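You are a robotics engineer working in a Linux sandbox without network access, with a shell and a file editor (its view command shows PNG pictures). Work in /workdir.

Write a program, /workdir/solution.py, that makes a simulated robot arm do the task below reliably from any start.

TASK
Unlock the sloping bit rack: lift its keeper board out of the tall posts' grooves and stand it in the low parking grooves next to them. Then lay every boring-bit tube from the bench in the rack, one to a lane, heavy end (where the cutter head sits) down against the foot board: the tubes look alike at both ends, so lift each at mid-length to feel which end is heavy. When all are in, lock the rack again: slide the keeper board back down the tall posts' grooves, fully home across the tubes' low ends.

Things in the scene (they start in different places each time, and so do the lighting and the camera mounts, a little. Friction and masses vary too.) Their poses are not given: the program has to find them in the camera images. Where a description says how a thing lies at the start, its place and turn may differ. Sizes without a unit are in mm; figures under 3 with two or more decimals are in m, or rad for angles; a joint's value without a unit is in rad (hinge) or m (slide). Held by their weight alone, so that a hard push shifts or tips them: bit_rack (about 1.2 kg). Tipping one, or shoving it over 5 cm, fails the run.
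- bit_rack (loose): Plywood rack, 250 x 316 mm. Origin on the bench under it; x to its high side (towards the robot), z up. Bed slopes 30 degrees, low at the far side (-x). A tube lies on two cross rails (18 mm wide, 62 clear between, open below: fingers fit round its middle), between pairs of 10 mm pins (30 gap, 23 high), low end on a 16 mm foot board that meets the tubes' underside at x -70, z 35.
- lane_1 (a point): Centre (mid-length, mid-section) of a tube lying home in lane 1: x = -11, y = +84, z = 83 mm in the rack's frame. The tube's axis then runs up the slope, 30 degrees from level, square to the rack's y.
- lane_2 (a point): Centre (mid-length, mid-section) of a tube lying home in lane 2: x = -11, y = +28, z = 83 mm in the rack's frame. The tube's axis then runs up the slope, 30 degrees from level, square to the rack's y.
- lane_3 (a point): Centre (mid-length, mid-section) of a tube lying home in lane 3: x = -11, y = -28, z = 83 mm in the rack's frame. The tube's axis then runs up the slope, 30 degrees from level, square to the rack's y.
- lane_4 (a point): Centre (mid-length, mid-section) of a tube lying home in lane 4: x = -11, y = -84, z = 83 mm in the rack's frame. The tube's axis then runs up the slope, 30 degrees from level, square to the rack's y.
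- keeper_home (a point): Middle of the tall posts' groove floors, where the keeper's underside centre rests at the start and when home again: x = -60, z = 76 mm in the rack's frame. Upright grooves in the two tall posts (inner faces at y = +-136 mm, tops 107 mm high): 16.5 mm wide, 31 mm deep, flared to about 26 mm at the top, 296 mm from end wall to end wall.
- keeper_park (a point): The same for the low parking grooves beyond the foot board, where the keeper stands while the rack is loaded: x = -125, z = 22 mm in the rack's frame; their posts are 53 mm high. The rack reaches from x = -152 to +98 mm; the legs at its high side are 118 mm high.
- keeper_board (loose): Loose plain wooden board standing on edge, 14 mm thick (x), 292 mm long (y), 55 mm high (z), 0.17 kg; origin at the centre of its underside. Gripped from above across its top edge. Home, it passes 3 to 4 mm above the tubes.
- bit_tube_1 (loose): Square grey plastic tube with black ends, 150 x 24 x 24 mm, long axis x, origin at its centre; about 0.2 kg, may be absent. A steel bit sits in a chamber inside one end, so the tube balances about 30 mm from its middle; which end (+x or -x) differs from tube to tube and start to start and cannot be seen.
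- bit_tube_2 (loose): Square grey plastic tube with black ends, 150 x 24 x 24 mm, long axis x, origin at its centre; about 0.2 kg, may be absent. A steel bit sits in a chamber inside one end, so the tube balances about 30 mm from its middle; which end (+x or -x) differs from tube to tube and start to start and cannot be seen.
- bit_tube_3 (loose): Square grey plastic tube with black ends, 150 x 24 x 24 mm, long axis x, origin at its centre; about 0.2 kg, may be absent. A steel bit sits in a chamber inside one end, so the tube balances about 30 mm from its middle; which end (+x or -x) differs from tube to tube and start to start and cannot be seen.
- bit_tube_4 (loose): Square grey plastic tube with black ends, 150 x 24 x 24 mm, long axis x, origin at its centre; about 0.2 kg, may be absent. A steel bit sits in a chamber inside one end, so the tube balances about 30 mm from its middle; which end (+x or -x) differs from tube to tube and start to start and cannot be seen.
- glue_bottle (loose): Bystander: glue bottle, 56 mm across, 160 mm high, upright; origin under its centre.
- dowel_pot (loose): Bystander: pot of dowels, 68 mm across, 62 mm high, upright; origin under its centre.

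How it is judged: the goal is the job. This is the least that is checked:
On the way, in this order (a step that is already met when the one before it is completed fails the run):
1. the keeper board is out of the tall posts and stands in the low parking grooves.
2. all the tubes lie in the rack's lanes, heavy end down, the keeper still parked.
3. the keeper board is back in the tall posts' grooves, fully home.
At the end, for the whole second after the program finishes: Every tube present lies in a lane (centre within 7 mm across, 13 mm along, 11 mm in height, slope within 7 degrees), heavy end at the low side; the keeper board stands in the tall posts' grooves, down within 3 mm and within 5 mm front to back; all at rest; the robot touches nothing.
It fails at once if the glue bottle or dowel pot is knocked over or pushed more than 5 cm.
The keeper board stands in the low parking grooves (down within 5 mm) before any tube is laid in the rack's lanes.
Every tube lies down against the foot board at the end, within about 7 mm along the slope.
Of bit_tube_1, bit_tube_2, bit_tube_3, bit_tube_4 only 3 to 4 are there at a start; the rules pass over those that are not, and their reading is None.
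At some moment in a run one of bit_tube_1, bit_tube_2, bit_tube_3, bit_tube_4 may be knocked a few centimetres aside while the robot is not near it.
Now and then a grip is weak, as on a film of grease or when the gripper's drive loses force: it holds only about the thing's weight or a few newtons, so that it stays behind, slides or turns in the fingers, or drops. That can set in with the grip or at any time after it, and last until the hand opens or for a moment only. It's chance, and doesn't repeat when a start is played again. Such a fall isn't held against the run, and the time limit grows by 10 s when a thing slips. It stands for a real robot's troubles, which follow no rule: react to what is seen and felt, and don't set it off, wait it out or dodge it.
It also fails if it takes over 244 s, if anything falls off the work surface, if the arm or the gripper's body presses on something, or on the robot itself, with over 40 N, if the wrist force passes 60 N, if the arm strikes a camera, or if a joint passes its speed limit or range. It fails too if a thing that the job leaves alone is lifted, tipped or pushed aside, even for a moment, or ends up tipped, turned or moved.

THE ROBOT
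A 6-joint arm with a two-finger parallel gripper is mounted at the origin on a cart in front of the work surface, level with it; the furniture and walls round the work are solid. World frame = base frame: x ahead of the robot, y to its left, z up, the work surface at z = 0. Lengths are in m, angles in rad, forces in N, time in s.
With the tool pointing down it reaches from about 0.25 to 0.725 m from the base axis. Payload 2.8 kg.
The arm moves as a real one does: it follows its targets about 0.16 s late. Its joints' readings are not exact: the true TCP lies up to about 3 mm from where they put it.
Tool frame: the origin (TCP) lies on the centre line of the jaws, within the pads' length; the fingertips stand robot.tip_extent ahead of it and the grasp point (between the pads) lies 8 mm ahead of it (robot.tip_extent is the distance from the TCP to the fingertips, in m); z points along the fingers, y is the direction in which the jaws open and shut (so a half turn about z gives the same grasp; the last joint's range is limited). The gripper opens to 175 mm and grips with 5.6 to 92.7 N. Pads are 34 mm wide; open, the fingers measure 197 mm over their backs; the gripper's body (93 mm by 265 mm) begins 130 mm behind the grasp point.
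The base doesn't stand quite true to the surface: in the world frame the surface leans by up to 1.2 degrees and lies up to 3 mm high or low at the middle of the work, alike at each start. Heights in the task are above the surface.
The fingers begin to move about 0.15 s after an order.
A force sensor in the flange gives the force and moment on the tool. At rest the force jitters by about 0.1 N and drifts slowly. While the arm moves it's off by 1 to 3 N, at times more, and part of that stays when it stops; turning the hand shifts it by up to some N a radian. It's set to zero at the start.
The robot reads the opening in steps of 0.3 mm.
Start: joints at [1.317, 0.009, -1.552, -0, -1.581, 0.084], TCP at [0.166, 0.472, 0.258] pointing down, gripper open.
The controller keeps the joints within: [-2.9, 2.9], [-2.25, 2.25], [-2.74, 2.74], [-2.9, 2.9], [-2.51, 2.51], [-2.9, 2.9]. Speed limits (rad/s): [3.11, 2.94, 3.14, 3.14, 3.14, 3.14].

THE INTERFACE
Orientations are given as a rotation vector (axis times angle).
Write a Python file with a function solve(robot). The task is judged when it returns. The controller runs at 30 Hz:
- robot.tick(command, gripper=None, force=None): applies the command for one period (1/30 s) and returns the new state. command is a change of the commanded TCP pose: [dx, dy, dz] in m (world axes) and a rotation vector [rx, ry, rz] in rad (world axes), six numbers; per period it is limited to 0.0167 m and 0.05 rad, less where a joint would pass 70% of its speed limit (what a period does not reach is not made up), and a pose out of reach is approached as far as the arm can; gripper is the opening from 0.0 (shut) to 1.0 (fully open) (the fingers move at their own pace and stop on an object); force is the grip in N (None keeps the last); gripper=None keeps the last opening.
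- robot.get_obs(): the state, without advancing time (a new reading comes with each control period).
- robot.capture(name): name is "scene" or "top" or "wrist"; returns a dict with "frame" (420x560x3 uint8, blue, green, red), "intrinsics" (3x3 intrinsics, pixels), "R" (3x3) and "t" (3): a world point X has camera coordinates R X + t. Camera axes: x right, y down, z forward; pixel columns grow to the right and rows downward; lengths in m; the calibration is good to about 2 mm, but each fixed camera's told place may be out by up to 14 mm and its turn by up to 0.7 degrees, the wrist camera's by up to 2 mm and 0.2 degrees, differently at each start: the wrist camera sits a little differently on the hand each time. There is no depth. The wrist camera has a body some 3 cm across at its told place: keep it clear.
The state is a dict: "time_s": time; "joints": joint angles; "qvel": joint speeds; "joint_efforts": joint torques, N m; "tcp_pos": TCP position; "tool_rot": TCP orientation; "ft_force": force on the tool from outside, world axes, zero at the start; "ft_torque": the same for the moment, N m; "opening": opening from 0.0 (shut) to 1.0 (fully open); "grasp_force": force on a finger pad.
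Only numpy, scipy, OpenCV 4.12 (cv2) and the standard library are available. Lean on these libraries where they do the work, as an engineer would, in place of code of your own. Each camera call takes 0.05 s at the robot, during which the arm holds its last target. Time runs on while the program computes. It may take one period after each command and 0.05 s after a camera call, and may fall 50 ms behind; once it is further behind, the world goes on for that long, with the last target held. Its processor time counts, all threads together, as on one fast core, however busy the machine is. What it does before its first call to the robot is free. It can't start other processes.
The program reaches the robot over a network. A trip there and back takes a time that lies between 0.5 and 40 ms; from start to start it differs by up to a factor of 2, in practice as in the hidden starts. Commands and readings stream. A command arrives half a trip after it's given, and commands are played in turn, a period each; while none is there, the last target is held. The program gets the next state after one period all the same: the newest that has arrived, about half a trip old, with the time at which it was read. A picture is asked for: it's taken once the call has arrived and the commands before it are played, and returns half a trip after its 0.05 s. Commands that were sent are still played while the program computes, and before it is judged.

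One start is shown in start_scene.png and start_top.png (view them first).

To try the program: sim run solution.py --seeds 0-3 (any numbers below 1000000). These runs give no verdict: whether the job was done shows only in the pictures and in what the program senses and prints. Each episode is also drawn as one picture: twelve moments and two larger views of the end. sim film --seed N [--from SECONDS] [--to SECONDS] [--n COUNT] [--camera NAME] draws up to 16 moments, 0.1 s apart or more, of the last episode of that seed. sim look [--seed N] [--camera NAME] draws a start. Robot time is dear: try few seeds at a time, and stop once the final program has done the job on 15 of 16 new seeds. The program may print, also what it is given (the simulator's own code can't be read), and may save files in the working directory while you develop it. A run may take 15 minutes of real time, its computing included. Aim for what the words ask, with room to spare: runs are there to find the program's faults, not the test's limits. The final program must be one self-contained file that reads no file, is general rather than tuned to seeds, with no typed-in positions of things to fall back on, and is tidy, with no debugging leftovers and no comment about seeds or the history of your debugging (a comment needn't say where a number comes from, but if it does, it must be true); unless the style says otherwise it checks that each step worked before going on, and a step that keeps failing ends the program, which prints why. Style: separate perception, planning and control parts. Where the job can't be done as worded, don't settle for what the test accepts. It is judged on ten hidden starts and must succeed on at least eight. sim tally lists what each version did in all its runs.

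View /workdir/start_scene.png

View /workdir/start_top.png

```bash
cd /workdir; ls -la; sim --help; sim run --help; sim look --help; sim film --help; nproc; python3 -c "import cv2,scipy;print(cv2.__version__,scipy.__version__)"
```

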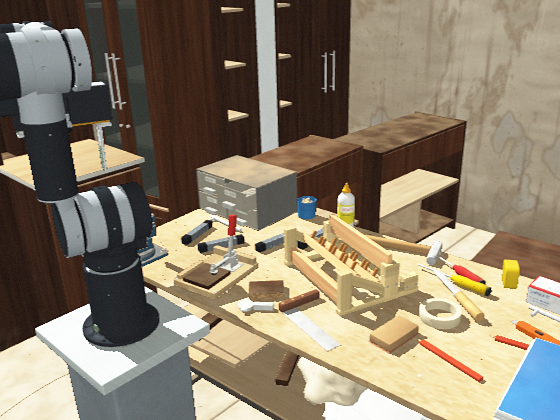

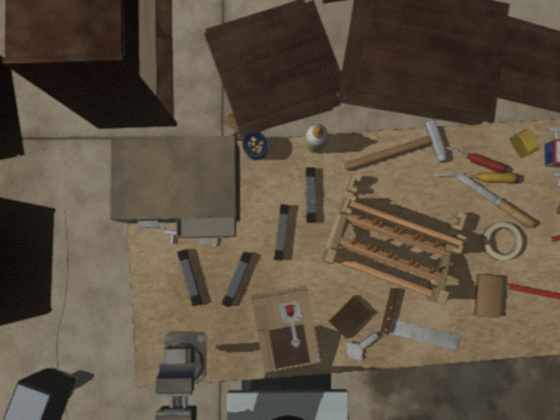

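```text
total 772
drwxr-xr-x  3 agent agent   4096 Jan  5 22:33 .
drwxr-xr-x 23 root  root    4096 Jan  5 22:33 ..
drwxr-xr-x  2 agent agent   4096 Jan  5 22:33 pics
-rw-r--r--  1 agent agent 402460 Jan  1  1970 start_scene.png
-rw-r--r--  1 agent agent 370555 Jan  1  1970 start_top.png
usage: sim [-h] {run,look,film,tally} ...

positional arguments:
  {run,look,film,tally}

options:
  -h, --help            show this help message and exit
usage: sim run [-h] [--seeds SEEDS] [--film] program

positional arguments:
  program

options:
  -h, --help     show this help message and exit
  --seeds SEEDS
  --film
usage: sim look [-h] [--seed SEED] [--camera CAMERA]

options:
  -h, --help       show this help message and exit
  --seed SEED
  --camera CAMERA
usage: sim film [-h] [--seed SEED] [--from START] [--to STOP] [--n N]
                [--camera CAMERA]

options:
  -h, --help       show this help message and exit
  --seed SEED
  --from START
  --to STOP
  --n N
  --camera CAMERA
4
4.12.0 1.16.1
```

```bash
cd /workdir; for s in 1 2 3 4 5 6; do sim look --seed $s --camera top; done; sim look --seed 1 --camera wrist; sim look --seed 1; ls pics; sim tally
```

```text
picture: /workdir/pics/look_1.png
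picture: /workdir/pics/look_2.png
picture: /workdir/pics/look_3.png
picture: /workdir/pics/look_4.png
picture: /workdir/pics/look_5.png
picture: /workdir/pics/look_6.png
picture: /workdir/pics/look_7.png
picture: /workdir/pics/look_8.png
look_1.png
look_2.png
look_3.png
look_4.png
look_5.png
look_6.png
look_7.png
look_8.png
no runs yet
```

```bash
cd /workdir; python3 -c "
import cv2,numpy as np
I=[cv2.imread(f'pics/look_{i}.png') for i in range(1,9)]
print([i.shape for i in I])
cv2.imwrite('m.png',np.vstack([np.hstack(I[0:3]),np.hstack(I[3:6])]))
"
```

View /workdir/m.png

View /workdir/pics/look_7.png

View /workdir/pics/look_8.png

```text
[(420, 560, 3), (420, 560, 3), (420, 560, 3), (420, 560, 3), (420, 560, 3), (420, 560, 3), (420, 560, 3), (420, 560, 3)]
```

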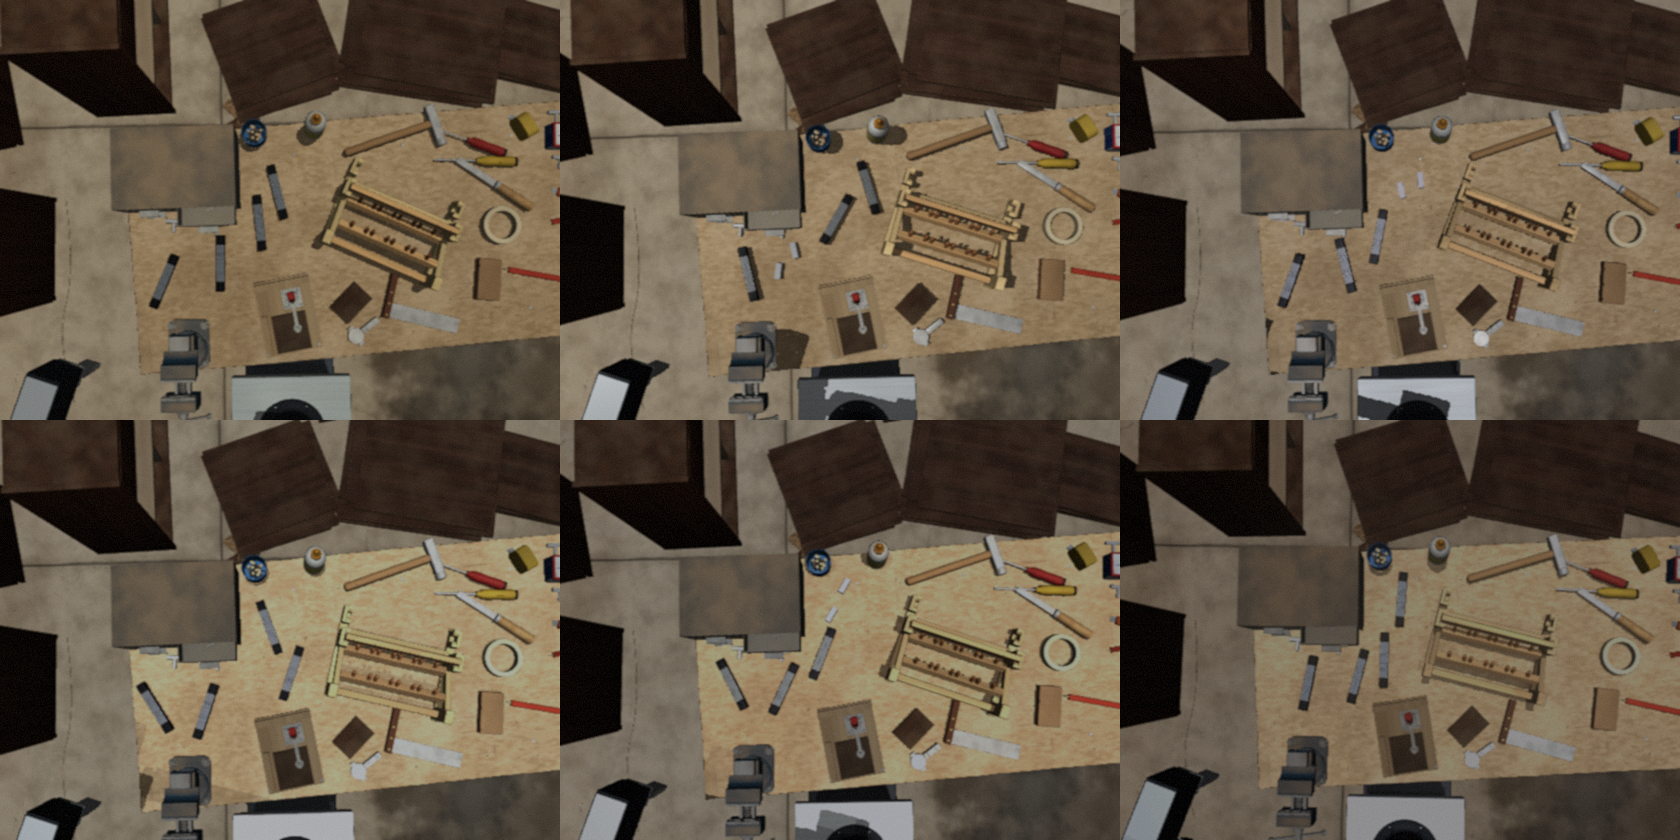

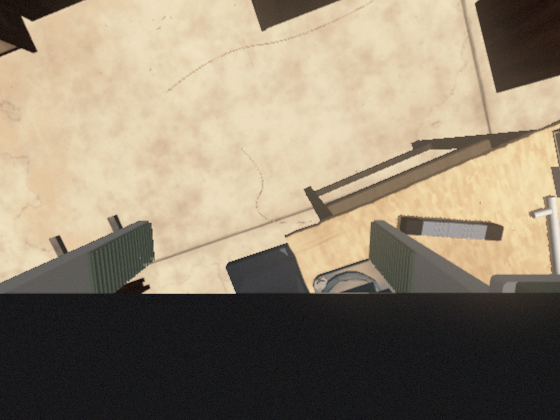

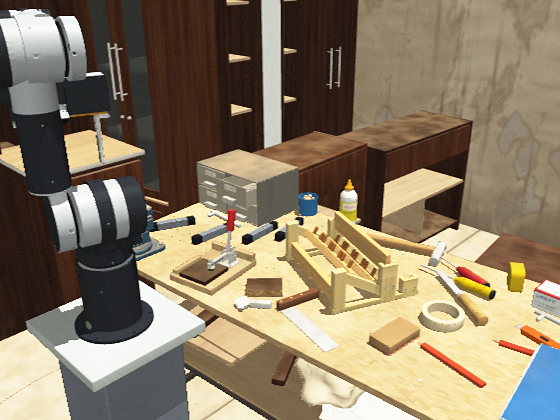

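```bash
cd /workdir; mkdir -p d; cat > p0.py <<'E'
import numpy as np, cv2, pickle
from scipy.spatial.transform import Rotation as Ro
def solve(robot):
    np.set_printoptions(precision=4,suppress=True)
    o=robot.get_obs(); print(o, robot.tip_extent, [a for a in dir(robot) if a[0]!='_'])
    Rt=Ro.from_rotvec(o['tool_rot']).as_matrix(); print(Rt)
    for n in ['scene','top','wrist']:
        c=robot.capture(n); R=np.array(c['R']);t=np.array(c['t'])
        print(n,c.keys(),c['intrinsics'],R,-R.T@t,sep='\n')
    print('cam in tool',Rt.T@R.T,Rt.T@(-R.T@t-o['tcp_pos']))
E
sim run p0.py --seeds 1
```

```text
seed 1: ran (1.51 s)
  peaks (forces smoothed over 0.04 s; joint_speed as a share of its limit): {'wrist_N': 0.03, 'joint_speed': 0.0}
  printed:
    {'time_s': 0.0, 'joints': array([ 1.3166,  0.0089, -1.553 ,  0.0001, -1.5809,  0.0836]), 'qvel': array([-0.0001,  0.0003, -0.001 , -0.    ,  0.0012,  0.0011]), 'joint_efforts': array([  0.1037, -33.4208,  25.655 ,  -1.1878,   0.0047,   0.0104]), 'tcp_pos': array([0.1656, 0.4714, 0.2569]), 'tool_rot': array([ 2.5627,  1.816 , -0.0016]), 'ft_force': array([0., 0., 0.]), 'ft_torque': array([0.0047, 0.0032, 0.0018]), 'grasp_force': 0.0, 'opening': 1.000440150908883} 0.019 ['MotionError', 'capture', 'get_obs', 'tick', 'tip_extent']
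    [[ 0.3314  0.9435 -0.0004]
     [ 0.9435 -0.3314 -0.0012]
     [-0.0012 -0.     -1.    ]]
    scene
    dict_keys(['frame', 'intrinsics', 'R', 't'])
    [[567.4622   0.     288.0512]
     [  0.     567.4622 213.5674]
     [  0.       0.       1.    ]]
    [[ 0.6886 -0.7251  0.0024]
     [-0.2937 -0.2819 -0.9134]
     [ 0.663   0.6283 -0.4071]]
    [-0.5419 -1.0942  0.8001]
    top
    dict_keys(['frame', 'intrinsics', 'R', 't'])
    [[510.631    0.     288.8339]
     [  0.     510.631  209.5354]
     [  0.       0.       1.    ]]
    [[-0.019  -0.9998  0.0074]
     [-0.9984  0.0186 -0.0538]
     [ 0.0536 -0.0084 -0.9985]]
    [0.5124 0.0249 1.3836]
    wrist
    dict_keys(['frame', 'intrinsics', 'R', 't'])
    [[309.2377   0.     282.1565]
     [  0.     309.2377 213.1129]
     [  0.       0.       1.    ]]
    [[ 0.9436 -0.3311  0.0008]
     [-0.3251 -0.9261  0.1915]
     [-0.0626 -0.181  -0.9815]]
    [0.2028 0.5316 0.4793]
    cam in tool [[ 0.0003 -0.9817 -0.1903]
     [ 1.      0.0001  0.0009]
     [-0.0008 -0.1903  0.9817]] [ 0.0689  0.0152 -0.2225]
1 run
```

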